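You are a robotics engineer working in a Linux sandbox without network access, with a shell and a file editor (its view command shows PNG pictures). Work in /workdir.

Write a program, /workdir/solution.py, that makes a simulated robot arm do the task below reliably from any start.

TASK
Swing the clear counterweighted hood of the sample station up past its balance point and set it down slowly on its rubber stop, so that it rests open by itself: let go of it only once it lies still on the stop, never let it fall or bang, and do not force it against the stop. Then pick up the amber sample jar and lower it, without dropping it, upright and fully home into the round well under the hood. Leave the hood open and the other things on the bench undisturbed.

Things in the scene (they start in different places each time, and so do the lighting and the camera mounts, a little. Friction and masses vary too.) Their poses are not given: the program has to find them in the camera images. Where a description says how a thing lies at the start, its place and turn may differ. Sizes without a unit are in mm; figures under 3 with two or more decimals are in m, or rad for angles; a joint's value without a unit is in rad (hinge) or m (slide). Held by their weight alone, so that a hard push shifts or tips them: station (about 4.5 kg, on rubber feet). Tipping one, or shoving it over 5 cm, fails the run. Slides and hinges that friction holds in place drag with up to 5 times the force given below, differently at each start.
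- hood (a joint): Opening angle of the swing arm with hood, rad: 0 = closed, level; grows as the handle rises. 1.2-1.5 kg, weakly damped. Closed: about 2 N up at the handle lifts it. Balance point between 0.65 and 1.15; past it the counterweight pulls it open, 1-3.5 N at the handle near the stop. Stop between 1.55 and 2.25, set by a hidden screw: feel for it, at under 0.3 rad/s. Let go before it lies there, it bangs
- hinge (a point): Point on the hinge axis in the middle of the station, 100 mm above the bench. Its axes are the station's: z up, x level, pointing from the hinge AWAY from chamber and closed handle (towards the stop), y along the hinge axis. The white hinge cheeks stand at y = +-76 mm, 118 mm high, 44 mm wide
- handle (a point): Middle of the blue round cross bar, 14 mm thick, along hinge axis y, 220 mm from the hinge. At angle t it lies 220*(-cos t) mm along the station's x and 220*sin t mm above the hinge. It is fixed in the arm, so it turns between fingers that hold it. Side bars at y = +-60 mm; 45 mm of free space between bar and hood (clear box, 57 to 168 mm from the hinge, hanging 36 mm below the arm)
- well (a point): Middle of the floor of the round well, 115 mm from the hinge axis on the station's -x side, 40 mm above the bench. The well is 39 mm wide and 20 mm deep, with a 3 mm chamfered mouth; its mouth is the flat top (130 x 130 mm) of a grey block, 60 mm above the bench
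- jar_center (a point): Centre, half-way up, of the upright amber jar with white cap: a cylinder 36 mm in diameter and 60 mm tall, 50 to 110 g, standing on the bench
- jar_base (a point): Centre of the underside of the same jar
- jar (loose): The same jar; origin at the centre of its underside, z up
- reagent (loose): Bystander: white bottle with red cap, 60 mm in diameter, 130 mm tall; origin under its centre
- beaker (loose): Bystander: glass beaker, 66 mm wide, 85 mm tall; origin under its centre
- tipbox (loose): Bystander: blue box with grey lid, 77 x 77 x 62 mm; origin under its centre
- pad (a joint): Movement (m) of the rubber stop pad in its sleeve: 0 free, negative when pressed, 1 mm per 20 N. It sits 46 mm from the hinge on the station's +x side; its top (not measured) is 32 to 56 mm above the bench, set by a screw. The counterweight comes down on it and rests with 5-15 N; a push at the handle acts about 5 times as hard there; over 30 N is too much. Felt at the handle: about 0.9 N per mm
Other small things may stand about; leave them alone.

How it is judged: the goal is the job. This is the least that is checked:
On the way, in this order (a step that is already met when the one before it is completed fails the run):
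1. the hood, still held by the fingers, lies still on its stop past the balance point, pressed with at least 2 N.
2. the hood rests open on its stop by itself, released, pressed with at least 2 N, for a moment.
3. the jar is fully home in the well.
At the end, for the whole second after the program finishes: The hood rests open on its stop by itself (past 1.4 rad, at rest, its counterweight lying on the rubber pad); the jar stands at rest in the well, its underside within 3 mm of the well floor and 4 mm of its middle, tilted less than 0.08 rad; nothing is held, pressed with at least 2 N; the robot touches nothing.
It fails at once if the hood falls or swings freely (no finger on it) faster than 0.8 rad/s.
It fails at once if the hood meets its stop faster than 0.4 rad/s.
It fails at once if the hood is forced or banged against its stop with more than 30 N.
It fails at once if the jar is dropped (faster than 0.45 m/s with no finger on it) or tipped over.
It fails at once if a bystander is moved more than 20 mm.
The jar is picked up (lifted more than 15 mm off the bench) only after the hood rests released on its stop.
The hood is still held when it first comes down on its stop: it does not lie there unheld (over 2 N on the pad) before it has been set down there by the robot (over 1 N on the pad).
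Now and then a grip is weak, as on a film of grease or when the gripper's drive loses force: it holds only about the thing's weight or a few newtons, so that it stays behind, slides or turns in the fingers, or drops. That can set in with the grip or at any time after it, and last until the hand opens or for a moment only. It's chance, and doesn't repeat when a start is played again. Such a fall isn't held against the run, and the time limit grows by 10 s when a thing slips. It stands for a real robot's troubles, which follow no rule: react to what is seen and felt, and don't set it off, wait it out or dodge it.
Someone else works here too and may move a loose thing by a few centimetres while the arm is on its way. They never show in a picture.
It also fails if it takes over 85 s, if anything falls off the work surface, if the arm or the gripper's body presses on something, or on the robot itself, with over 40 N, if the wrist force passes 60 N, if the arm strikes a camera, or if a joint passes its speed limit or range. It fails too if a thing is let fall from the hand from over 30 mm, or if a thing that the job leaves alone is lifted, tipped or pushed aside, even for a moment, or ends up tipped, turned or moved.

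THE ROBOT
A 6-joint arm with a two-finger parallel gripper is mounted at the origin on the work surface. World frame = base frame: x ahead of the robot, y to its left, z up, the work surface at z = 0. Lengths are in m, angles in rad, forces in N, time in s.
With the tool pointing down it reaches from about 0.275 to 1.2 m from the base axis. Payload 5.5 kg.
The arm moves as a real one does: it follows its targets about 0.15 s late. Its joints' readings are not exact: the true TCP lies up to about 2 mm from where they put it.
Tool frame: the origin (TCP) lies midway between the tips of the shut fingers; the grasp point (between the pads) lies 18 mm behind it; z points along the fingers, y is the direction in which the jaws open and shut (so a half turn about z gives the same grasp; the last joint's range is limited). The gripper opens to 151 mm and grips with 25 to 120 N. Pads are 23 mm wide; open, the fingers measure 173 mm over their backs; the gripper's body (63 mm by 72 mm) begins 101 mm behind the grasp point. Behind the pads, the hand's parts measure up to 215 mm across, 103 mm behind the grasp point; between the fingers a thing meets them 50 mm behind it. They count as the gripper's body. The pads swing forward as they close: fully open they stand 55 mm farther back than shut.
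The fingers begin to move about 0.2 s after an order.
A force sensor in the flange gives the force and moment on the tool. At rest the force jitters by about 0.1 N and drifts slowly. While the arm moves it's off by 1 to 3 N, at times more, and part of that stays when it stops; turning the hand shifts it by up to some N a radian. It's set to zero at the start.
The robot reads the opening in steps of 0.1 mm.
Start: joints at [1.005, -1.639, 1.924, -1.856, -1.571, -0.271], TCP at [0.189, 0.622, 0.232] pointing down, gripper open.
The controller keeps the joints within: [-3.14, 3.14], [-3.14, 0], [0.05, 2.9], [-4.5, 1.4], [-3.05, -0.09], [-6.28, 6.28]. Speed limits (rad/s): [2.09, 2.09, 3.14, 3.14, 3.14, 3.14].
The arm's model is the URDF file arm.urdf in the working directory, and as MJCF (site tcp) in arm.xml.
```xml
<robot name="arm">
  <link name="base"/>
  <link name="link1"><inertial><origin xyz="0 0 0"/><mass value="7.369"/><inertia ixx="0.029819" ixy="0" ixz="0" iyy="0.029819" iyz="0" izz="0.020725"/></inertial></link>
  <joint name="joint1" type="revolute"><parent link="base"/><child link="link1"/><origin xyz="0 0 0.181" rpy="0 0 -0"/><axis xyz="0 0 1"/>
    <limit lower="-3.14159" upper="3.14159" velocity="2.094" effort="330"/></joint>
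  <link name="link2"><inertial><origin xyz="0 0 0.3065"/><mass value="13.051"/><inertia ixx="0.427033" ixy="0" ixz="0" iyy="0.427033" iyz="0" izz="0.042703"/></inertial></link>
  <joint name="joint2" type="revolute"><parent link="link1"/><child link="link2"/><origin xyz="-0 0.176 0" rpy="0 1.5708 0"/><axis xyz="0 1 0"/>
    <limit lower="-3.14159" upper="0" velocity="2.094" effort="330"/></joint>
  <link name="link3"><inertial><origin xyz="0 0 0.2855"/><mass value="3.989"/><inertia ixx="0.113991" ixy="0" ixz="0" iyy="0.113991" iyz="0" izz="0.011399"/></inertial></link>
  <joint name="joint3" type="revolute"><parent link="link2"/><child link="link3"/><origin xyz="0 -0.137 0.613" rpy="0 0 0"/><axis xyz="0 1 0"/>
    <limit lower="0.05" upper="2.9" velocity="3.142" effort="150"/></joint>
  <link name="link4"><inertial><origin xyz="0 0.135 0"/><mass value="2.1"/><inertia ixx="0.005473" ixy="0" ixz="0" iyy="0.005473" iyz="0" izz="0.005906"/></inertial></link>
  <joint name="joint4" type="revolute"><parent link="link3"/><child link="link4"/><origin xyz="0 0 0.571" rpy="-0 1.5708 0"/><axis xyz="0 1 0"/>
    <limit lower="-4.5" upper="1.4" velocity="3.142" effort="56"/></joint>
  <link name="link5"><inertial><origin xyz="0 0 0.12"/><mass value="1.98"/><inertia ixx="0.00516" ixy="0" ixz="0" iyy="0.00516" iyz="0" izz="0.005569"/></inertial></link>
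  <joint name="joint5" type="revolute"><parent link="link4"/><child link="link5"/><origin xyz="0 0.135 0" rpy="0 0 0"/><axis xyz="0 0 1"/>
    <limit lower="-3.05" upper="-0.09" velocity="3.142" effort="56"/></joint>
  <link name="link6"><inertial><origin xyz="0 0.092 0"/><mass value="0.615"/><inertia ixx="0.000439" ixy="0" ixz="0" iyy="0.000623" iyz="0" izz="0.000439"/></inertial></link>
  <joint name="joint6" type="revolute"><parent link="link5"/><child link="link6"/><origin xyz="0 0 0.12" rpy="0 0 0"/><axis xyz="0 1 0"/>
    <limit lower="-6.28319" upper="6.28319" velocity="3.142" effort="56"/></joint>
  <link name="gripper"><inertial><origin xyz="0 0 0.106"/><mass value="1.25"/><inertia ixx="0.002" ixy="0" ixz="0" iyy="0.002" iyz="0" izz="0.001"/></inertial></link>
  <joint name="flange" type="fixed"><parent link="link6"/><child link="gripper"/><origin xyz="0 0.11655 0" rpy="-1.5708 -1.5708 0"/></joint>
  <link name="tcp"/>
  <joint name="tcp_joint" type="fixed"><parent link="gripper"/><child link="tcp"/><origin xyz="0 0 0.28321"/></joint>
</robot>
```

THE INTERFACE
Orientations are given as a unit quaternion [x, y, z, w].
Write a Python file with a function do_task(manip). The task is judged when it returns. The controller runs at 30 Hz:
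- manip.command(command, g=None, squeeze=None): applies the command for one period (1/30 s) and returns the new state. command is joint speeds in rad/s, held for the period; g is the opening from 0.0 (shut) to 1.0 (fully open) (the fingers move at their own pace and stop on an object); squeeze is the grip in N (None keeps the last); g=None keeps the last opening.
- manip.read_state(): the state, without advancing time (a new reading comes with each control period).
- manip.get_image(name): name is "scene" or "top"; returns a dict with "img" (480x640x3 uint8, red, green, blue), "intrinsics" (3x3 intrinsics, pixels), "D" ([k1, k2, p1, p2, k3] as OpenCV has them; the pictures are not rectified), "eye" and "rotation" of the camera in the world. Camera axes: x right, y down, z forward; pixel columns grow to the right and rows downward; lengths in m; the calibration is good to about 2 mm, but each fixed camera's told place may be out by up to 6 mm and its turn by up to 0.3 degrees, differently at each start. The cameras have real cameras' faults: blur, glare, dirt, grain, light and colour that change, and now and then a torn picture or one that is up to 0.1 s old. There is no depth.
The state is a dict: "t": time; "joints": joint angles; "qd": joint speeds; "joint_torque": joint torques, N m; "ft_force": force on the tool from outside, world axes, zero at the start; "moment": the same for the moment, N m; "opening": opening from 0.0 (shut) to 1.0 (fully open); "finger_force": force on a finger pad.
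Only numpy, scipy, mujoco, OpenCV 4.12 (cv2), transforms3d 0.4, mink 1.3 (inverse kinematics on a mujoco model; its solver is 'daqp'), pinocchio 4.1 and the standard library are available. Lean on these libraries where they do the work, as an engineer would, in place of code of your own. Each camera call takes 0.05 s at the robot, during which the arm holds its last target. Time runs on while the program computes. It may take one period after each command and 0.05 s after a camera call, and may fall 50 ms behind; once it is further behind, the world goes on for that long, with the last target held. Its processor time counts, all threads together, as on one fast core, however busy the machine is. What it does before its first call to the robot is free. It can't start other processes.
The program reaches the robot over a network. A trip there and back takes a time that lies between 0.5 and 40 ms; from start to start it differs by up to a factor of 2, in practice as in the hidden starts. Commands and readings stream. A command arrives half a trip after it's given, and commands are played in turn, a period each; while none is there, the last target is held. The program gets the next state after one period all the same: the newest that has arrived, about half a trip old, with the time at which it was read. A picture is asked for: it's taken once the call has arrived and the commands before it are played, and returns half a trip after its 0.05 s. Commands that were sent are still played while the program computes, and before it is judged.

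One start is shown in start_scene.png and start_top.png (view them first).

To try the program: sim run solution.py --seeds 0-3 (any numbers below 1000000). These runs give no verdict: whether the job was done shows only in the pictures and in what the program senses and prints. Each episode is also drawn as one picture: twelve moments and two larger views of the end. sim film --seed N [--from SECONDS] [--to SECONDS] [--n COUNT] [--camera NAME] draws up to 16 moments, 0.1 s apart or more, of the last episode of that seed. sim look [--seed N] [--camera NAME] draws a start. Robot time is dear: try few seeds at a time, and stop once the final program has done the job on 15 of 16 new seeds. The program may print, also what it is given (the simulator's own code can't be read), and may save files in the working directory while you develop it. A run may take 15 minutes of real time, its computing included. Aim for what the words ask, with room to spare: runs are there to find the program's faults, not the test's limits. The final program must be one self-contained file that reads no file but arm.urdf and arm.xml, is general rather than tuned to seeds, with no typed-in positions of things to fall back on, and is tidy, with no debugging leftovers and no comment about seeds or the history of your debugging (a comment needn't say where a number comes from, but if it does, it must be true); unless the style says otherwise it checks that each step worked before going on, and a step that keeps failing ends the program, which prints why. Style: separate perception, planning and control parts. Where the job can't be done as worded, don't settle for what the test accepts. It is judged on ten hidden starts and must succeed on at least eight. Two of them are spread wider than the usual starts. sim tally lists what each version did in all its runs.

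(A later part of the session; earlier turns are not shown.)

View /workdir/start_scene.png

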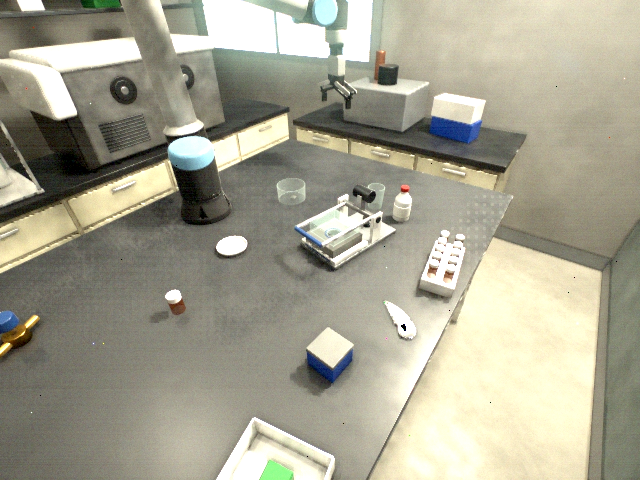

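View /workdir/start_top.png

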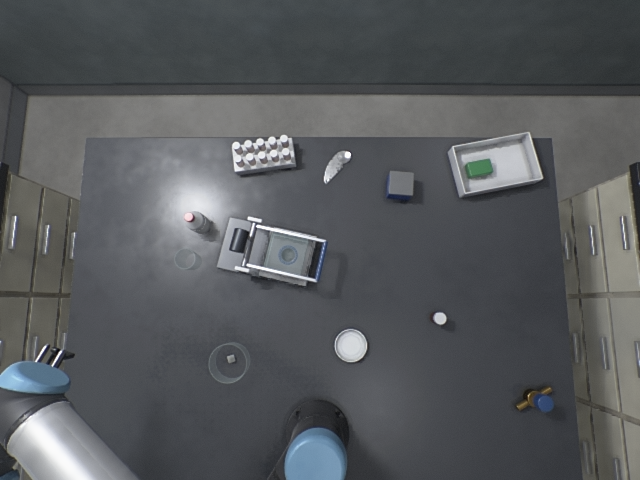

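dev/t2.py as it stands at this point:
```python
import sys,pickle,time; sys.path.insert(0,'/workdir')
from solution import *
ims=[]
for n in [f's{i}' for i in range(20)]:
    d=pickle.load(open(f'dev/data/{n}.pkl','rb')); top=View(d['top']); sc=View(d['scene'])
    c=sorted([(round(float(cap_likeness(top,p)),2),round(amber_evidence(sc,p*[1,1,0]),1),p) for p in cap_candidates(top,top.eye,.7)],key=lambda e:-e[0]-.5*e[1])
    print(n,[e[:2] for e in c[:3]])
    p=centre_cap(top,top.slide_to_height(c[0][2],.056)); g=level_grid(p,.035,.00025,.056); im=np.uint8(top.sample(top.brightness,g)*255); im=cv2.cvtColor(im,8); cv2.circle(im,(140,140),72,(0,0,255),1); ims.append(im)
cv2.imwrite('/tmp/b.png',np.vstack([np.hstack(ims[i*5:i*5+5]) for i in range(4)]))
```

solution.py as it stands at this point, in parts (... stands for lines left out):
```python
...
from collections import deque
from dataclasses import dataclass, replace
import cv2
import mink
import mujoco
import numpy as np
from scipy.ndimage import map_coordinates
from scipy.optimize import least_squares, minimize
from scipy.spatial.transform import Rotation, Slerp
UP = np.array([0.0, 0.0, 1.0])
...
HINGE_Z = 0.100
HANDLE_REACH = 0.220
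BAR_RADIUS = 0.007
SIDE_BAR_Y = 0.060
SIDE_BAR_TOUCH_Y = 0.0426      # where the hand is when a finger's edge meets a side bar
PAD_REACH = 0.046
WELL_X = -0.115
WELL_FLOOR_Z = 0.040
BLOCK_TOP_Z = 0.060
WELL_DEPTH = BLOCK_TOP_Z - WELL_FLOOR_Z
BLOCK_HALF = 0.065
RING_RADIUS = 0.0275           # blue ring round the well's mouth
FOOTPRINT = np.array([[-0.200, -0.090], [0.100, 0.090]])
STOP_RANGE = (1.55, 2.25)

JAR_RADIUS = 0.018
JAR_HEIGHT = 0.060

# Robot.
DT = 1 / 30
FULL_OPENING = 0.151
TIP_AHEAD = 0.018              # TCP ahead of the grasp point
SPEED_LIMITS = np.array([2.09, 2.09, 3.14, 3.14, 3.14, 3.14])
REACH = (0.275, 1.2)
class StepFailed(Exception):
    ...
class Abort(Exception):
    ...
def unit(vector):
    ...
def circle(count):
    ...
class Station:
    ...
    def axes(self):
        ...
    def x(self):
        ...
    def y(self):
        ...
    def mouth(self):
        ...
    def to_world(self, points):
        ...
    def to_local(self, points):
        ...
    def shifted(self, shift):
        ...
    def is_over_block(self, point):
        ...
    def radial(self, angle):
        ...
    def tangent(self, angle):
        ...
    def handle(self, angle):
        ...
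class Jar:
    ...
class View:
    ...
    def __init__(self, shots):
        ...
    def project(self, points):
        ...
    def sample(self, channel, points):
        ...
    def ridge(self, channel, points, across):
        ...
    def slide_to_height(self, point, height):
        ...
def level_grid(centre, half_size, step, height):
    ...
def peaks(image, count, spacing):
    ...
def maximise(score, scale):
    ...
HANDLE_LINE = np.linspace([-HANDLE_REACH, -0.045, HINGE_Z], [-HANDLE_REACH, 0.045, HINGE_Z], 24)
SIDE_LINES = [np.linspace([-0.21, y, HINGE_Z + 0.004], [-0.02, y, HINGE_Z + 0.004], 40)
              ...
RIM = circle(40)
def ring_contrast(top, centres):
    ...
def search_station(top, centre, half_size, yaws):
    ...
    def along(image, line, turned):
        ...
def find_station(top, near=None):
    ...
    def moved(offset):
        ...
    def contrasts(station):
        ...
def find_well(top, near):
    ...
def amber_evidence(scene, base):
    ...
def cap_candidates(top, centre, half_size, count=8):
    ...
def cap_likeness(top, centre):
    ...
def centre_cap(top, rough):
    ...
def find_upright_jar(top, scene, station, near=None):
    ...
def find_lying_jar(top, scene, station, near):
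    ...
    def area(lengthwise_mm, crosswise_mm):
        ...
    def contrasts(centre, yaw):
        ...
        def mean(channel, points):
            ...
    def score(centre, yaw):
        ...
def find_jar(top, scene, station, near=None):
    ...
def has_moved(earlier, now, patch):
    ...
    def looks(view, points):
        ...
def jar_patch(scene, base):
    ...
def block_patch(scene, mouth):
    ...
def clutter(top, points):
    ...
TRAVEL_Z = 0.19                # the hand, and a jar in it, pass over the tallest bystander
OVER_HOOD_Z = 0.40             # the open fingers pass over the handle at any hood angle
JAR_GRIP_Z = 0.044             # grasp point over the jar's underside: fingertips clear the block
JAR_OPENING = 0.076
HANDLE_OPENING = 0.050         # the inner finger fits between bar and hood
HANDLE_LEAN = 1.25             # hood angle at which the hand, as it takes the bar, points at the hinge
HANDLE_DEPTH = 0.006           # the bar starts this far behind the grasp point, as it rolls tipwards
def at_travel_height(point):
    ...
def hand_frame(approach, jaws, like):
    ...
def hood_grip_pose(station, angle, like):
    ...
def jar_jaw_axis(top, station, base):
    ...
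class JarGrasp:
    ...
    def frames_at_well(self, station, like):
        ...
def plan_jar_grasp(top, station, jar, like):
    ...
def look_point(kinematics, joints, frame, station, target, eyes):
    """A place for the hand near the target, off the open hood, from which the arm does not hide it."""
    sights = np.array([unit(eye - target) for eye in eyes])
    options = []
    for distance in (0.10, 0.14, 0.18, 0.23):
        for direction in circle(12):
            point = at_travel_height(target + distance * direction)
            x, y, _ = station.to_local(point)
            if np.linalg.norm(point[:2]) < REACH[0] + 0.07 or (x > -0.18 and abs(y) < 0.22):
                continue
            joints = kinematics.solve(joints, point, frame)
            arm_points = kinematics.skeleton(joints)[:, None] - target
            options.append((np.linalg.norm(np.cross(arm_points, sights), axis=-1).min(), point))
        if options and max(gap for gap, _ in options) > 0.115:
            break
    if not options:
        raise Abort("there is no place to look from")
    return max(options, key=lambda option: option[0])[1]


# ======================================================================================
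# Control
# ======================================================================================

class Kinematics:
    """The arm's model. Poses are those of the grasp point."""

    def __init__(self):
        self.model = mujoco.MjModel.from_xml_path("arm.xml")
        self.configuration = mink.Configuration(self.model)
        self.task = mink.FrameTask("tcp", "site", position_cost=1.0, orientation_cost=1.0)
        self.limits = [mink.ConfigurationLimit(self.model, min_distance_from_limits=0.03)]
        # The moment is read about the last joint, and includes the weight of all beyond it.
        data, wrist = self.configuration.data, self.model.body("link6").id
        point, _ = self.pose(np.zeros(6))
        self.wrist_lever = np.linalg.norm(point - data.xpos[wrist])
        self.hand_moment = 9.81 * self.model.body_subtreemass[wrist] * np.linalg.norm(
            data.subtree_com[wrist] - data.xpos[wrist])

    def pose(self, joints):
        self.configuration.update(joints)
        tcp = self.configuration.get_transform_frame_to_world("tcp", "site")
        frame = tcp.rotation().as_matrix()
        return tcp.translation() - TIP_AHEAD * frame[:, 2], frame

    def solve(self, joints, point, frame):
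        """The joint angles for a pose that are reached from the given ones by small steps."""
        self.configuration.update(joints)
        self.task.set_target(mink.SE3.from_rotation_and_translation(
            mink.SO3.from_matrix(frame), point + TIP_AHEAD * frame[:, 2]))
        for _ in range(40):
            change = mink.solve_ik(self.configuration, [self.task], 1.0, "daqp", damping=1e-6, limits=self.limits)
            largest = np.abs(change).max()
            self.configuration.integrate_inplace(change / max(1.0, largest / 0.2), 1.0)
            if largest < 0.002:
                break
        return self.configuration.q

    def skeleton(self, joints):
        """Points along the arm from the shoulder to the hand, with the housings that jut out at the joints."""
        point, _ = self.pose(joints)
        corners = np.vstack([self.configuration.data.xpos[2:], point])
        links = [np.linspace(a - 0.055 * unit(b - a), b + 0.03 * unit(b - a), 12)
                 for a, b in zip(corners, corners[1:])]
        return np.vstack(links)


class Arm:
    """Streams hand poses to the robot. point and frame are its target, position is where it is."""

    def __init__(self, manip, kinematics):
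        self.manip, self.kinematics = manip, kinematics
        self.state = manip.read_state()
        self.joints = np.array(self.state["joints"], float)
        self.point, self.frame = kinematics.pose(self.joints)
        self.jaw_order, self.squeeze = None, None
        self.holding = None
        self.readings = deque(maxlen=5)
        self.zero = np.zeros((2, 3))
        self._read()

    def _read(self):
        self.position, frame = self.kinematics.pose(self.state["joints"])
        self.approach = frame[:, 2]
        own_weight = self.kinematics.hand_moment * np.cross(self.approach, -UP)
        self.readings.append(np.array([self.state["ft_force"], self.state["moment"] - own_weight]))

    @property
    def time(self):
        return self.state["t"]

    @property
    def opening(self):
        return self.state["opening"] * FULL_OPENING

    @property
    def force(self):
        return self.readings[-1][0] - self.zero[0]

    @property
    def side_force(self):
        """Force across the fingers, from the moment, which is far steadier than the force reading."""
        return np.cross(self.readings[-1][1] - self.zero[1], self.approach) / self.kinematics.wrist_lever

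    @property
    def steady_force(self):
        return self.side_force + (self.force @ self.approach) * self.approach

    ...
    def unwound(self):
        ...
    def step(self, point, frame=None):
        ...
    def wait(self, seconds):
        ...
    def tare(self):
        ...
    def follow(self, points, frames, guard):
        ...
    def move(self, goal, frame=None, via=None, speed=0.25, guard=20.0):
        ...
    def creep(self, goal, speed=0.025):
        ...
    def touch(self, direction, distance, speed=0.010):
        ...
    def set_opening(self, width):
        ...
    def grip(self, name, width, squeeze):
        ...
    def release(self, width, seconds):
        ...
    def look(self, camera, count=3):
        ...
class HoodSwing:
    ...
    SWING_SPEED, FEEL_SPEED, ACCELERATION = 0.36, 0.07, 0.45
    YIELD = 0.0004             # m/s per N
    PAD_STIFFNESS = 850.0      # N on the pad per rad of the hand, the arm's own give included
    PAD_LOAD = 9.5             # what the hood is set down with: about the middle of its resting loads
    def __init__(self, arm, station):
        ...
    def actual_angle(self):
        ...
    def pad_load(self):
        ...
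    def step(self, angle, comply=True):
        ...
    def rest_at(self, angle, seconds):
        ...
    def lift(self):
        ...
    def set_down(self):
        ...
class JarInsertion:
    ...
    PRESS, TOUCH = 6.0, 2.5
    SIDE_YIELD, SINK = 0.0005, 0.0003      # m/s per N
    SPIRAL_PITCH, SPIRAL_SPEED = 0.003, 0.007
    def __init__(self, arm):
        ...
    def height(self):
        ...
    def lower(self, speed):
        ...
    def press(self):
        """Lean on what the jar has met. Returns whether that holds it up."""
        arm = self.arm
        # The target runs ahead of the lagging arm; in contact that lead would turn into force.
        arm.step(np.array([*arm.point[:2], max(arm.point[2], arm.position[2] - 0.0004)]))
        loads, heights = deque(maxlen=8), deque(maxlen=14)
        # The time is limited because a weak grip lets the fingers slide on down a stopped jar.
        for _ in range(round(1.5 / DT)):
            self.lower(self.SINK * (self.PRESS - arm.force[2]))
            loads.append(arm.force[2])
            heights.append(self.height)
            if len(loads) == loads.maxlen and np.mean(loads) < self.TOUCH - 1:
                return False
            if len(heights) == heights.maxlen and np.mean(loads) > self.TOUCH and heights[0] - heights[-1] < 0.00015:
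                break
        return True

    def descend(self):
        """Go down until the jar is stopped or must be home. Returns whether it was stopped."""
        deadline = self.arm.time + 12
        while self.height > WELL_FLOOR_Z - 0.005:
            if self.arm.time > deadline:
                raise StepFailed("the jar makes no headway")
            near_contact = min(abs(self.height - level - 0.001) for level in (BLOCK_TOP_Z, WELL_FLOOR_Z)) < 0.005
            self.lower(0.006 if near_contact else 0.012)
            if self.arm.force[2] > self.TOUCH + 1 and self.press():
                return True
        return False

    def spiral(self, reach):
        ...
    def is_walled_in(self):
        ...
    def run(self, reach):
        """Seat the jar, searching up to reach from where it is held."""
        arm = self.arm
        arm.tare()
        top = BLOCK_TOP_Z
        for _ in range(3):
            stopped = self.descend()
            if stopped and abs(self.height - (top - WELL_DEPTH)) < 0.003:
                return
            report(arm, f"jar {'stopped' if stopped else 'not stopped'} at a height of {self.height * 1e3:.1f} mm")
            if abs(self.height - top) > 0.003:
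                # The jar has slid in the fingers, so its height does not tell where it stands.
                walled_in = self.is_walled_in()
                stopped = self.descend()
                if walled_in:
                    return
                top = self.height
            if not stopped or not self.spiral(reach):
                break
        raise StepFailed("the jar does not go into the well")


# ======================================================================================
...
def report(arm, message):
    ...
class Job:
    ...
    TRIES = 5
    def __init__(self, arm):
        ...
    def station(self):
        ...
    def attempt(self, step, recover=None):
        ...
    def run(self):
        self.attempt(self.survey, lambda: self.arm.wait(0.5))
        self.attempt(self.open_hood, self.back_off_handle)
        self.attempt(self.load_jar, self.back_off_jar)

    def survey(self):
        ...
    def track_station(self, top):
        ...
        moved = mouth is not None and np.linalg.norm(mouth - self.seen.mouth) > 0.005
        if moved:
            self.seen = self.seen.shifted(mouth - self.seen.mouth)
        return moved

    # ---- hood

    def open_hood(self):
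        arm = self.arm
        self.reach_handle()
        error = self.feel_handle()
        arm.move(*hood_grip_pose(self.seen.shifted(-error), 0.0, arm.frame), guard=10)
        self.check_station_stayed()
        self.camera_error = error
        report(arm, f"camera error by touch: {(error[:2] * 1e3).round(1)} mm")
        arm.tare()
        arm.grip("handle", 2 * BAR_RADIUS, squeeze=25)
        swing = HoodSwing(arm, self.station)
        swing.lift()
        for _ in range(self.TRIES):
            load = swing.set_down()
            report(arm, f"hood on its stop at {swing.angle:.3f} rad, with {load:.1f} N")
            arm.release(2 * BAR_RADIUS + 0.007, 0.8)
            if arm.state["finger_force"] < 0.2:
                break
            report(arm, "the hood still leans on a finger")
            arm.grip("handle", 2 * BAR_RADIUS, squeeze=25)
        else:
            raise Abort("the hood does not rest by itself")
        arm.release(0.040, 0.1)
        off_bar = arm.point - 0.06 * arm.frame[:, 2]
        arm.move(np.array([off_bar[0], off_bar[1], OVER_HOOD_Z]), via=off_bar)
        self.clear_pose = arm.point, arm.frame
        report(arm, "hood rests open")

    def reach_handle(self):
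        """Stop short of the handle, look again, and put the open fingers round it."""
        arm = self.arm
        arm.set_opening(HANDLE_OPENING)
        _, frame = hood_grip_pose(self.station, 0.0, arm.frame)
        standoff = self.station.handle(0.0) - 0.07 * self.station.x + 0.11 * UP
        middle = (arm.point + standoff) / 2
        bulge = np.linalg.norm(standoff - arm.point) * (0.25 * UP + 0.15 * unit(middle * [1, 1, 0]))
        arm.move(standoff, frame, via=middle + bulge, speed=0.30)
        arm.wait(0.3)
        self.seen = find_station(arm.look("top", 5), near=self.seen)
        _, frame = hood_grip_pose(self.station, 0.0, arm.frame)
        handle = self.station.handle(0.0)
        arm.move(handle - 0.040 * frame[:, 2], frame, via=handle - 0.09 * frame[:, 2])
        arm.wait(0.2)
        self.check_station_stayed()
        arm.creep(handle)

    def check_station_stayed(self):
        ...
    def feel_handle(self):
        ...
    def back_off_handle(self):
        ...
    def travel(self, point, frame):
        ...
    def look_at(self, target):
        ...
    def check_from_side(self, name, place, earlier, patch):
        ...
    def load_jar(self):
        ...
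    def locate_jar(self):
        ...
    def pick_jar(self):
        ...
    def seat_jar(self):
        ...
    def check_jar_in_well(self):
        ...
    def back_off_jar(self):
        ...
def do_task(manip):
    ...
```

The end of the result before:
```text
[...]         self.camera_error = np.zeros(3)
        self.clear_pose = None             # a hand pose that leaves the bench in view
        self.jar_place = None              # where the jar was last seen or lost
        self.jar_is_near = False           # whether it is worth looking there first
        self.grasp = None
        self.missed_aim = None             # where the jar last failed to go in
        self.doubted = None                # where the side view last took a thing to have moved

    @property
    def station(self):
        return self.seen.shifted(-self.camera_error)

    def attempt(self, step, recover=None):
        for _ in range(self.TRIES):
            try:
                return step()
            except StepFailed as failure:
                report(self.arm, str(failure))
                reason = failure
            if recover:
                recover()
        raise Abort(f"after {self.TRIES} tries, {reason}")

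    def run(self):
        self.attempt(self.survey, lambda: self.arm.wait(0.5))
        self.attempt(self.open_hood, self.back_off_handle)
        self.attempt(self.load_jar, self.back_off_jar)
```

```bash
cd /workdir; python - <<'E'
s=open('solution.py').read()
def rep(a,b):
    global s
    assert s.count(a)==1,a
    s=s.replace(a,b)
def between(a,b,new):
    global s
    i=s.index(a); j=s.index(b,i); s=s[:i]+new+s[j:]
rep('''> 10:
                return False
''','''> 10:
                arm.move(centre)
                return False
''')
rep('''            if not stopped or not self.spiral(reach):
                break
''','''            if not stopped or not self.spiral(reach):
                if self.is_walled_in():
                    self.descend()
                    return
                break
''')
rep('''    def steady_force(self):
''','''    def steady_force(self):
        """The whole force, with its part across the fingers taken from the moment."""
''')
rep('''STOP_RANGE = (1.55, 2.25)''','''BALANCE_RANGE = (0.65, 1.15)
STOP_RANGE = (1.55, 2.25)''')
rep('''        self.attempt(self.open_hood, self.back_off_handle)
''','''        swing = self.attempt(self.lift_hood, self.back_off_handle)
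        self.set_hood_down(swing)
''')
between('    def open_hood(self):','    def reach_handle','''    def lift_hood(self):
        arm = self.arm
        self.reach_handle()
        error = self.feel_handle()
        arm.move(*hood_grip_pose(self.seen.shifted(-error), 0.0, arm.frame), guard=10)
        self.check_station_stayed()
        self.camera_error = error
        report(arm, f"camera error by touch: {(error[:2] * 1e3).round(1)} mm")
        arm.tare()
        arm.grip("handle", 2 * BAR_RADIUS, squeeze=25)
        swing = HoodSwing(arm, self.station)
        try:
            swing.lift()
        except StepFailed as failure:
            if swing.angle > BALANCE_RANGE[0]:
                raise Abort(f"{failure} where the hood may not have fallen shut") from failure
            raise
        return swing

    def set_hood_down(self, swing):
        """Lay the hood on its stop, and leave only once it stays clear of the slightly opened fingers."""
        arm = self.arm
        for _ in range(self.TRIES):
            load = swing.set_down()
            report(arm, f"hood on its stop at {swing.angle:.3f} rad, with {load:.1f} N")
            arm.release(2 * BAR_RADIUS + 0.007, 0.8)
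            if arm.state["finger_force"] < 0.2:
                break
            report(arm, "the hood still leans on a finger")
            arm.grip("handle", 2 * BAR_RADIUS, squeeze=25)
        else:
            raise Abort("the hood does not rest by itself")
        arm.release(0.040, 0.1)
        off_bar = arm.point - 0.06 * arm.frame[:, 2]
        arm.move(np.array([off_bar[0], off_bar[1], OVER_HOOD_Z]), via=off_bar)
        self.clear_pose = arm.point, arm.frame
        report(arm, "hood rests open")

''')
open('solution.py','w').write(s)
E
sed -n '/^    def survey/,$p' solution.py | sed -n '55,130p'; sim run solution.py --seeds 100-105
```

```text
    def reach_handle(self):
        """Stop short of the handle, look again, and put the open fingers round it."""
        arm = self.arm
        arm.set_opening(HANDLE_OPENING)
        _, frame = hood_grip_pose(self.station, 0.0, arm.frame)
        standoff = self.station.handle(0.0) - 0.07 * self.station.x + 0.11 * UP
        middle = (arm.point + standoff) / 2
        bulge = np.linalg.norm(standoff - arm.point) * (0.25 * UP + 0.15 * unit(middle * [1, 1, 0]))
        arm.move(standoff, frame, via=middle + bulge, speed=0.30)
        arm.wait(0.3)
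        self.seen = find_station(arm.look("top", 5), near=self.seen)
        _, frame = hood_grip_pose(self.station, 0.0, arm.frame)
        handle = self.station.handle(0.0)
        arm.move(handle - 0.040 * frame[:, 2], frame, via=handle - 0.09 * frame[:, 2])
        arm.wait(0.2)
        self.check_station_stayed()
        arm.creep(handle)

    def check_station_stayed(self):
        if self.track_station(self.arm.look("top")):
            raise StepFailed("the station has been moved")

    def feel_handle(self):
        """Touch the bar and a side bar with the inner finger. Returns the top camera's error."""
        arm, station = self.arm, self.station
        handle, jaws = station.handle(0.0), station.tangent(HANDLE_LEAN)
        contact = arm.touch(-station.x, 0.040)
        if contact is None:
            raise StepFailed("the handle was not felt")
        along = ((contact - handle) @ jaws + arm.opening / 2 - BAR_RADIUS) / (station.x @ jaws)
        # The side bar nearer to the robot, so that the hand stays over the station's own ground.
        side = -np.sign(station.y @ handle) * station.y
        arm.move(handle + along * station.x, guard=10)
        arm.creep(arm.point + (SIDE_BAR_TOUCH_Y - 0.016) * side, speed=0.03)
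        contact = arm.touch(side, 0.034)
        if contact is None:
            raise StepFailed("the hood's side bar was not felt")
        across = (contact - handle) @ side - SIDE_BAR_TOUCH_Y
        return self.camera_error - along * station.x - across * side

    def back_off_handle(self):
        arm = self.arm
        if arm.opening < HANDLE_OPENING - 0.005:
            arm.release(HANDLE_OPENING, 0.2)
        if arm.point[2] < TRAVEL_Z:
            arm.move(arm.point - 0.05 * arm.frame[:, 2])

    # ---- jar

    def travel(self, point, frame):
        """Keep the greater height for as long as possible, to pass over hood and bystanders."""
        lower, higher = sorted([self.arm.point, point], key=lambda p: p[2])
        self.arm.move(point, frame, via=np.array([lower[0], lower[1], higher[2]]),
                      speed=0.15 if self.arm.holding else 0.25)

    def look_at(self, target):
        """Move near a place without hiding it. Returns the views from the top and from the side."""
        arm = self.arm
        frame = hand_frame(-UP, self.station.y, arm.unwound)
        self.travel(look_point(arm.kinematics, arm.joints, frame, self.station, target, self.eyes), frame)
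        arm.wait(0.3)
        return arm.look("top", 5), arm.look("scene")

    def check_from_side(self, name, place, earlier, patch):
        """With the hand over a thing, see that it is still there. A second look from the top overrules this."""
        if self.doubted is not None and np.linalg.norm(place - self.doubted) < 0.004:
            return
        self.arm.wait(0.1)
        if has_moved(earlier, self.arm.look("scene"), patch):
            self.doubted = place
            raise StepFailed(f"the {name} seems to have been moved")

    def load_jar(self):
        if self.arm.holding:
            top, self.side_view = self.look_at(self.seen.mouth)
            self.track_station(top)
seed 100: ran (51.03 s, 0.53 s of it while the program computed)
  peaks (forces smoothed over 0.04 s; joint_speed as a share of its limit): {'wrist_N': 8.17, 'joint_speed': 0.74}
  printed:
    [  0.0 s] station at [0.494 0.028], yaw 1.30
    [ 13.9 s] camera error by touch: [-0.6 -7. ] mm
    [ 23.7 s] hood on its stop at 1.627 rad, with 12.4 N
    [ 26.1 s] hood rests open
    [ 30.0 s] jar standing at [ 0.481 -0.443  0.   ]
    [ 45.8 s] jar set down at a height of 40.5 mm, 0.3 mm from the aim
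    [ 49.3 s] jar seen in the well from the top
    [ 49.3 s] done
seed 101: ran (59.38 s, 0.57 s of it while the program computed)
  peaks (forces smoothed over 0.04 s; joint_speed as a share of its limit): {'wrist_N': 9.96, 'joint_speed': 0.62}
  printed:
    [  0.0 s] station at [0.6   0.071], yaw 1.62
    [ 15.1 s] camera error by touch: [2.3 1.6] mm
    [ 29.2 s] hood on its stop at 1.932 rad, with 12.7 N
    [ 31.7 s] hood rests open
    [ 35.4 s] jar standing at [ 0.645 -0.283  0.   ]
    [ 47.5 s] jar stopped at a height of 65.1 mm
    [ 53.9 s] jar set down at a height of 46.4 mm, 2.1 mm from the aim
    [ 57.6 s] jar seen in the well from the top
    [ 57.6 s] done
seed 102: ran (73.18 s, 0.56 s of it while the program computed)
  peaks (forces smoothed over 0.04 s; joint_speed as a share of its limit): {'wrist_N': 8.01, 'joint_speed': 0.56}; upsets: ['station was moved 26 mm at 5.9 s']
  printed:
    [  0.0 s] station at [0.663 0.21 ], yaw 1.45
    [ 15.3 s] the hood's side bar was not felt
    [ 28.8 s] camera error by touch: [7.3 7.3] mm
    [ 40.5 s] hood on its stop at 1.761 rad, with 11.1 N
    [ 42.9 s] hood rests open
    [ 47.4 s] jar standing at [ 0.545 -0.354  0.   ]
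    [ 61.0 s] jar stopped at a height of 63.3 mm
    [ 67.8 s] jar set down at a height of 43.4 mm, 2.3 mm from the aim
    [ 71.4 s] jar seen in the well from the top
    [ 71.4 s] done
seed 103: ran (56.23 s, 0.53 s of it while the program computed)
  peaks (forces smoothed over 0.04 s; joint_speed as a share of its limit): {'wrist_N': 8.82, 'joint_speed': 0.63}; upsets: ['station was moved 18 mm at 5.5 s']
  printed:
    [  0.0 s] station at [0.499 0.055], yaw 1.78
    [  5.8 s] the station has been moved
    [ 19.6 s] camera error by touch: [ 2.7 13. ] mm
    [ 30.2 s] hood on its stop at 1.687 rad, with 12.0 N
    [ 32.6 s] hood rests open
    [ 35.8 s] jar standing at [ 0.39  -0.304  0.   ]
    [ 51.0 s] jar set down at a height of 40.6 mm, 0.4 mm from the aim
    [ 54.5 s] jar seen in the well from the top
    [ 54.5 s] done
seed 104: ran (54.14 s, 0.55 s of it while the program computed)
  peaks (forces smoothed over 0.04 s; joint_speed as a share of its limit): {'wrist_N': 8.36, 'joint_speed': 0.74}
  printed:
    [  0.0 s] station at [0.564 0.054], yaw 1.34
    [ 14.5 s] camera error by touch: [-3.   4.9] mm
    [ 28.2 s] hood on its stop at 1.901 rad, with 11.9 N
    [ 30.7 s] hood rests open
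    [ 34.1 s] jar standing at [ 0.58 -0.21  0.  ]
    [ 48.8 s] jar set down at a height of 40.6 mm, 0.5 mm from the aim
    [ 52.4 s] jar seen in the well from the top
    [ 52.4 s] done
seed 105: ran (63.72 s, 0.55 s of it while the program computed)
  peaks (forces smoothed over 0.04 s; joint_speed as a share of its limit): {'wrist_N': 8.9, 'joint_speed': 0.68}; upsets: ['station was moved 29 mm at 45.5 s']
  printed:
    [  0.0 s] station at [0.592 0.17 ], yaw 1.57
    [ 16.1 s] camera error by touch: [9.3 8.5] mm
    [ 30.1 s] hood on its stop at 1.921 rad, with 10.3 N
    [ 32.5 s] hood rests open
    [ 36.8 s] jar standing at [ 0.462 -0.301  0.   ]
    [ 46.0 s] the station seems to have been moved
    [ 58.2 s] jar set down at a height of 40.7 mm, 0.3 mm from the aim
    [ 62.0 s] jar seen in the well from the top
    [ 62.0 s] done
seed 100 drawn, picture: /workdir/pics/film_71_100.png
seed 101 drawn, picture: /workdir/pics/film_71_101.png
seed 102 drawn, picture: /workdir/pics/film_71_102.png
seed 103 drawn, picture: /workdir/pics/film_71_103.png
seed 104 drawn, picture: /workdir/pics/film_71_104.png
seed 105 drawn, picture: /workdir/pics/film_71_105.png
6 run
```

```bash
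cd /workdir; python - <<'E'
s=open('solution.py').read()
def rep(a,b):
    global s
    assert s.count(a)==1,a
    s=s.replace(a,b)
rep('''        handle = self.station.handle(0.0)
        arm.move(handle - 0.040''','''        # A little outside the bar, since the fingers have less room towards the hood.
        handle = self.station.handle(0.0) - 0.003 * self.station.x
        arm.move(handle - 0.040''')
rep('''        arm.creep(handle)
''','''        arm.creep(handle)
        self.check_station_stayed()
''')
rep("SIDE_BAR_TOUCH_Y - 0.016) * side, speed=0.03)\n        contact = arm.touch(side, 0.034)","SIDE_BAR_TOUCH_Y - 0.018) * side, speed=0.03)\n        contact = arm.touch(side, 0.040)")
rep("# The side bar nearer to the robot, so that the hand stays over the station's own ground.","# Of the two side bars, touch the one nearer to the robot.")
open('solution.py','w').write(s)
E
cat > dev/ends.py <<'E'
import sys,cv2,glob,numpy as np
ims=[]
for f in sys.argv[1:]:
    im=cv2.imread(f); a=im[675+130:675+330,150:420]; b=im[675+70:675+270,790:1060]; t=cv2.resize(np.hstack([a,b]),None,fx=1.7,fy=1.7,interpolation=cv2.INTER_CUBIC); cv2.putText(t,f.split('_')[-1][:-4],(5,22),0,.7,(0,255,255),2); ims.append(t)
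ims+=[ims[0]*0]*(len(ims)%2)
cv2.imwrite('/tmp/b.png',np.vstack([np.hstack(ims[i:i+2]) for i in range(0,len(ims),2)]))
E
python dev/ends.py pics/film_71_10?.png
```

View /tmp/b.png

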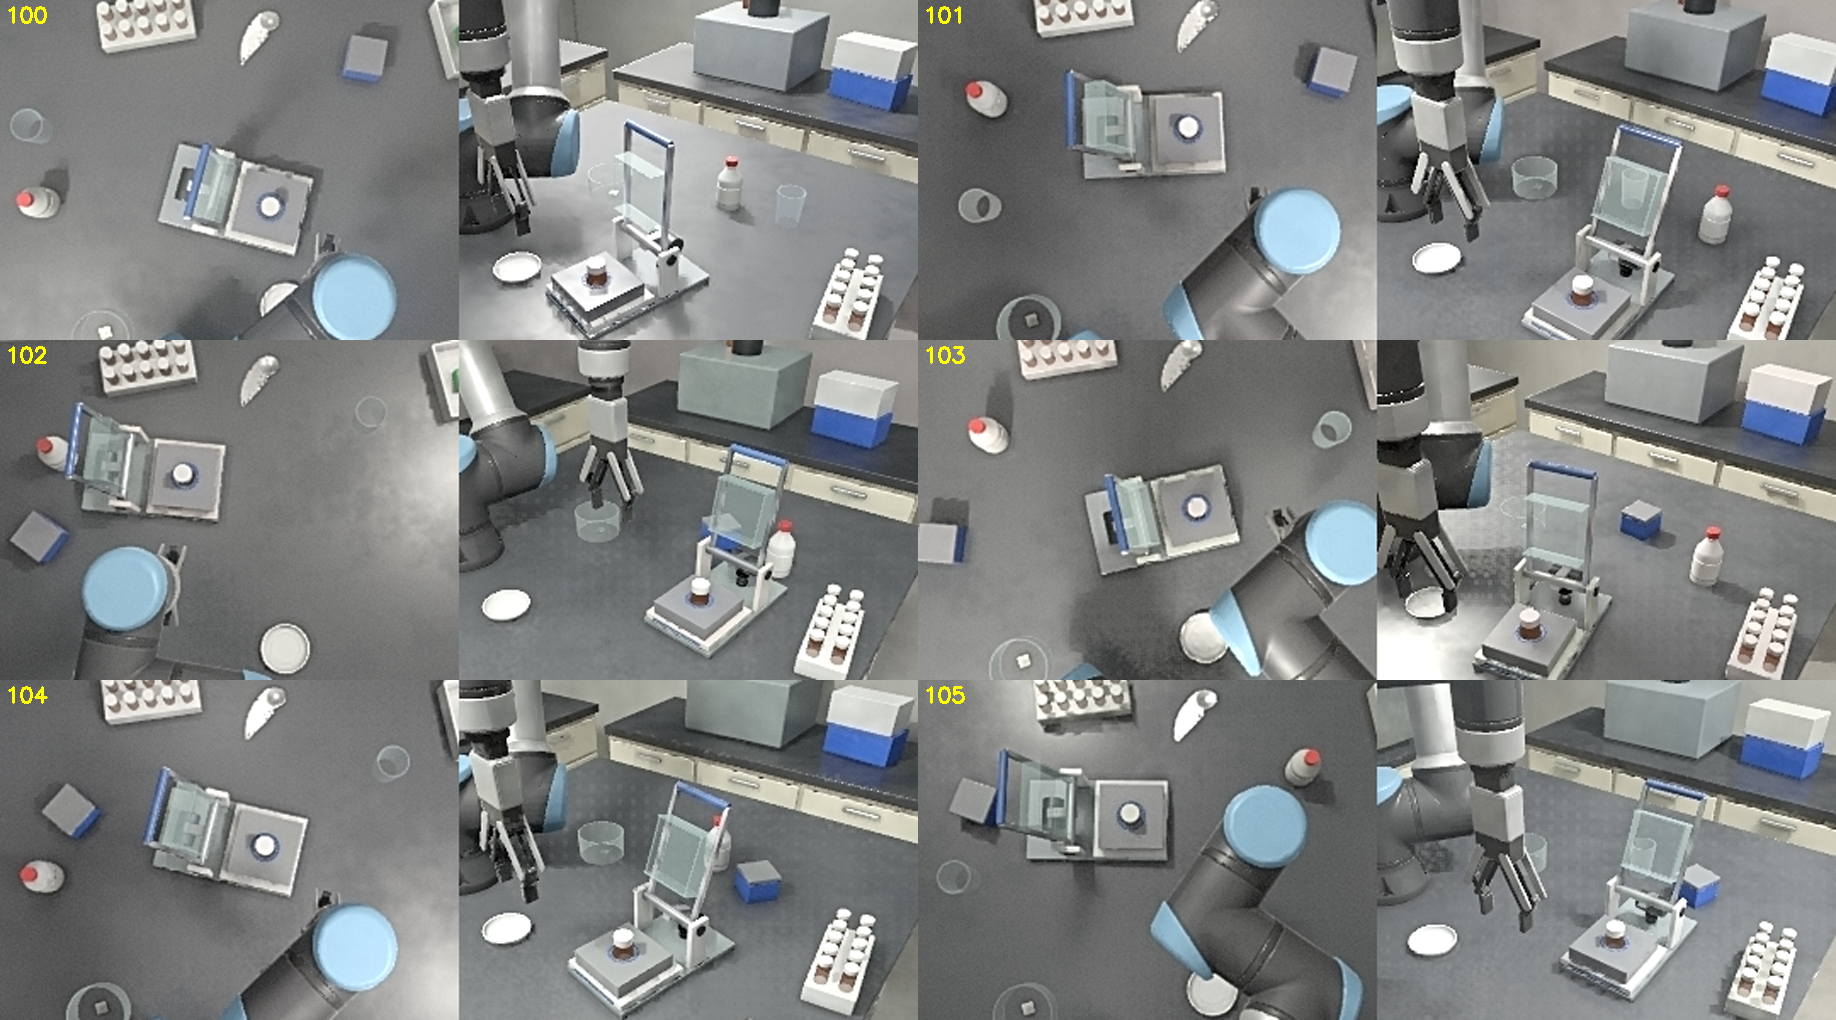

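```bash
cd /workdir; md5sum solution.py; sim run solution.py --seeds 200-207 | grep -v -E "station at|hood rests|drawn" 
```

```text
2407c44ed7cab0969f17784c329ceaea  solution.py
seed 200: ran (56.51 s, 0.54 s of it while the program computed)
  peaks (forces smoothed over 0.04 s; joint_speed as a share of its limit): {'wrist_N': 8.86, 'joint_speed': 0.63}
  printed:
    [ 13.5 s] camera error by touch: [-4.8 -2.7] mm
    [ 26.0 s] hood on its stop at 1.813 rad, with 12.5 N
    [ 32.9 s] jar standing at [ 0.37 -0.35  0.  ]
    [ 47.0 s] jar stopped at a height of 60.5 mm
    [ 51.0 s] jar set down at a height of 40.7 mm, 1.7 mm from the aim
    [ 54.8 s] jar seen in the well from the top
    [ 54.8 s] done
seed 201: ran (55.63 s, 0.51 s of it while the program computed)
  peaks (forces smoothed over 0.04 s; joint_speed as a share of its limit): {'wrist_N': 14.29, 'joint_speed': 0.79}
  printed:
    [ 15.0 s] camera error by touch: [1.5 4.9] mm
    [ 26.8 s] hood on its stop at 1.759 rad, with 11.0 N
    [ 32.6 s] jar standing at [ 0.408 -0.26   0.   ]
    [ 47.2 s] jar stopped at a height of 46.0 mm
    [ 50.4 s] jar set down at a height of 46.0 mm, 0.1 mm from the aim
    [ 53.9 s] jar seen in the well from the top
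    [ 53.9 s] done
seed 202: ran (55.87 s, 0.6 s of it while the program computed)
  peaks (forces smoothed over 0.04 s; joint_speed as a share of its limit): {'wrist_N': 8.55, 'joint_speed': 0.8}
  printed:
    [ 14.8 s] camera error by touch: [2.8 0.5] mm
    [ 29.3 s] hood on its stop at 1.959 rad, with 10.5 N
    [ 35.3 s] jar standing at [ 0.437 -0.184  0.   ]
    [ 50.4 s] jar set down at a height of 40.7 mm, 0.4 mm from the aim
    [ 54.1 s] jar seen in the well from the top
    [ 54.1 s] done
seed 203: ran (63.23 s, 0.53 s of it while the program computed)
  peaks (forces smoothed over 0.04 s; joint_speed as a share of its limit): {'wrist_N': 14.45, 'joint_speed': 0.63}; upsets: ['station was moved 23 mm at 43.5 s']
  printed:
    [ 15.5 s] camera error by touch: [0.7 9.5] mm
    [ 29.5 s] hood on its stop at 1.923 rad, with 11.4 N
    [ 35.6 s] jar standing at [ 0.612 -0.29   0.   ]
    [ 43.8 s] the station seems to have been moved
    [ 54.5 s] jar stopped at a height of 47.1 mm
    [ 57.9 s] jar set down at a height of 47.1 mm, 0.1 mm from the aim
    [ 61.5 s] jar seen in the well from the top
    [ 61.5 s] done
seed 204: ran (67.84 s, 0.52 s of it while the program computed)
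  peaks (forces smoothed over 0.04 s; joint_speed as a share of its limit): {'wrist_N': 8.27, 'joint_speed': 0.73}
  printed:
    [ 14.7 s] camera error by touch: [ 4.6 -3.7] mm
    [ 32.2 s] hood on its stop at 2.167 rad, with 8.6 N
    [ 38.8 s] jar standing at [ 0.532 -0.243  0.   ]
    [ 44.1 s] the jar slipped out of the fingers
    [ 46.9 s] jar standing at [ 0.532 -0.243  0.   ]
    [ 62.4 s] jar set down at a height of 40.7 mm, 0.3 mm from the aim
    [ 66.1 s] jar seen in the well from the top
    [ 66.1 s] done
seed 205: ran (59.46 s, 0.49 s of it while the program computed)
  peaks (forces smoothed over 0.04 s; joint_speed as a share of its limit): {'wrist_N': 23.82, 'joint_speed': 0.7}; upsets: ['station was moved 21 mm at 15.1 s']
  printed:
    [ 15.0 s] camera error by touch: [2.9 4.6] mm
    [ 28.7 s] hood on its stop at 1.904 rad, with 10.4 N
    [ 35.5 s] jar standing at [ 0.361 -0.325  0.   ]
    [ 49.5 s] jar stopped at a height of 60.6 mm
    [ 54.0 s] jar set down at a height of 40.7 mm, 3.1 mm from the aim
    [ 57.7 s] jar seen in the well from the top
    [ 57.7 s] done
seed 206: ran (55.32 s, 0.53 s of it while the program computed)
  peaks (forces smoothed over 0.04 s; joint_speed as a share of its limit): {'wrist_N': 8.74, 'joint_speed': 0.64}; upsets: ['station was moved 22 mm at 38.5 s']
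  printed:
    [ 15.1 s] camera error by touch: [1.2 3.7] mm
    [ 25.5 s] hood on its stop at 1.671 rad, with 11.7 N
    [ 30.9 s] jar standing at [ 0.501 -0.248  0.   ]
    [ 38.8 s] the station seems to have been moved
    [ 50.1 s] jar set down at a height of 40.6 mm, 0.3 mm from the aim
    [ 53.5 s] jar seen in the well from the top
    [ 53.5 s] done
seed 207: ran (89.79 s, 0.51 s of it while the program computed)
  peaks (forces smoothed over 0.04 s; joint_speed as a share of its limit): {'wrist_N': 10.51, 'joint_speed': 0.75}; upsets: ['station was moved 16 mm at 5.3 s']
  printed:
    [  5.7 s] the station has been moved
    [ 17.5 s] camera error by touch: [-3.4  2.3] mm
    [ 28.4 s] hood on its stop at 1.701 rad, with 11.5 N
    [ 34.5 s] jar standing at [ 0.396 -0.255  0.   ]
    [ 49.1 s] jar stopped at a height of 53.4 mm
    [ 53.0 s] jar set down at a height of 53.3 mm, 1.0 mm from the aim
    [ 56.6 s] the jar is not seen in the well
    [ 57.6 s] jar standing at [ 0.646 -0.004  0.06 ]
    [ 67.2 s] jar stopped at a height of 73.7 mm
    [ 75.1 s] jar stopped at a height of 72.1 mm
    [ 80.8 s] jar stopped at a height of 69.9 mm
    [ 84.5 s] jar set down at a height of 69.8 mm, 11.3 mm from the aim
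    [ 88.0 s] jar seen in the well from the side
    [ 88.0 s] done
8 run
```

```bash
cd /workdir; ls pics | tail -12; sim film --seed 207 --from 40 --to 58 --n 12; python dev/ends.py pics/film_*_20?.png
```

View /tmp/b.png

```text
film_79_200.png
film_79_201.png
film_79_202.png
film_79_203.png
film_79_204.png
film_79_205.png
film_79_206.png
film_79_207.png
look_1.png
part_0_3.png
part_1_13.png
part_2_21.png
picture: /workdir/pics/part_3_207.png
```

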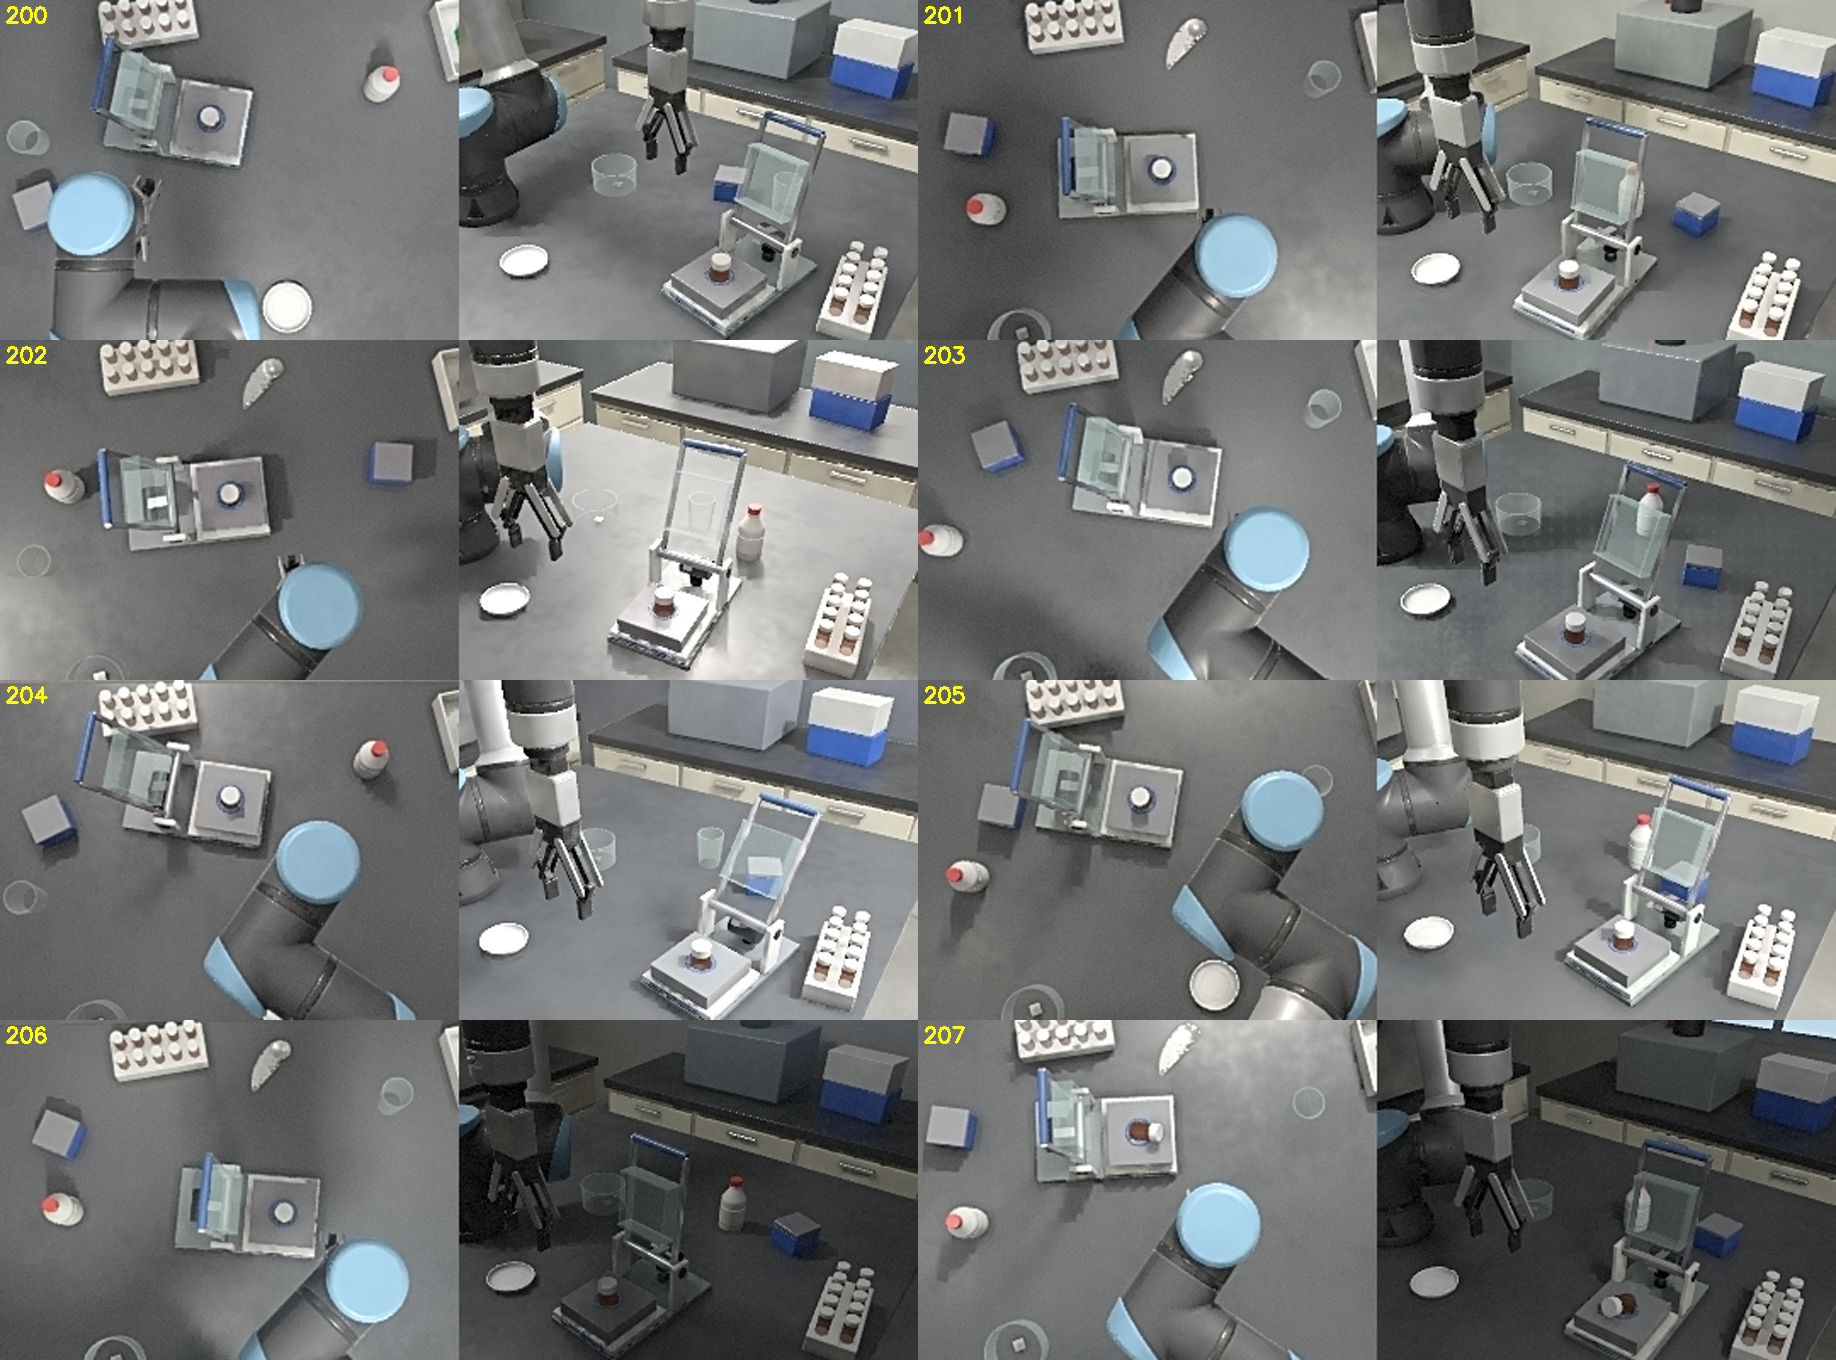

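```bash
cd /workdir; sim film --seed 207 --from 43.5 --to 54.5 --n 4; sim film --seed 207 --from 56 --to 66 --n 4;  sim film --seed 207 --from 56 --to 57 --n 2 --camera top; sim film --seed 207 --from 38.5 --to 43.5 --n 4; python -c "
import cv2,glob
for f in sorted(glob.glob('pics/part_*_207.png')): print(f,cv2.imread(f).shape)"
```

View /workdir/pics/part_4_207.png

```text
picture: /workdir/pics/part_4_207.png
picture: /workdir/pics/part_5_207.png
picture: /workdir/pics/part_6_207.png
picture: /workdir/pics/part_7_207.png
pics/part_3_207.png (675, 1200, 3)
pics/part_4_207.png (900, 1200, 3)
pics/part_5_207.png (900, 1200, 3)
pics/part_6_207.png (450, 1200, 3)
pics/part_7_207.png (900, 1200, 3)
```

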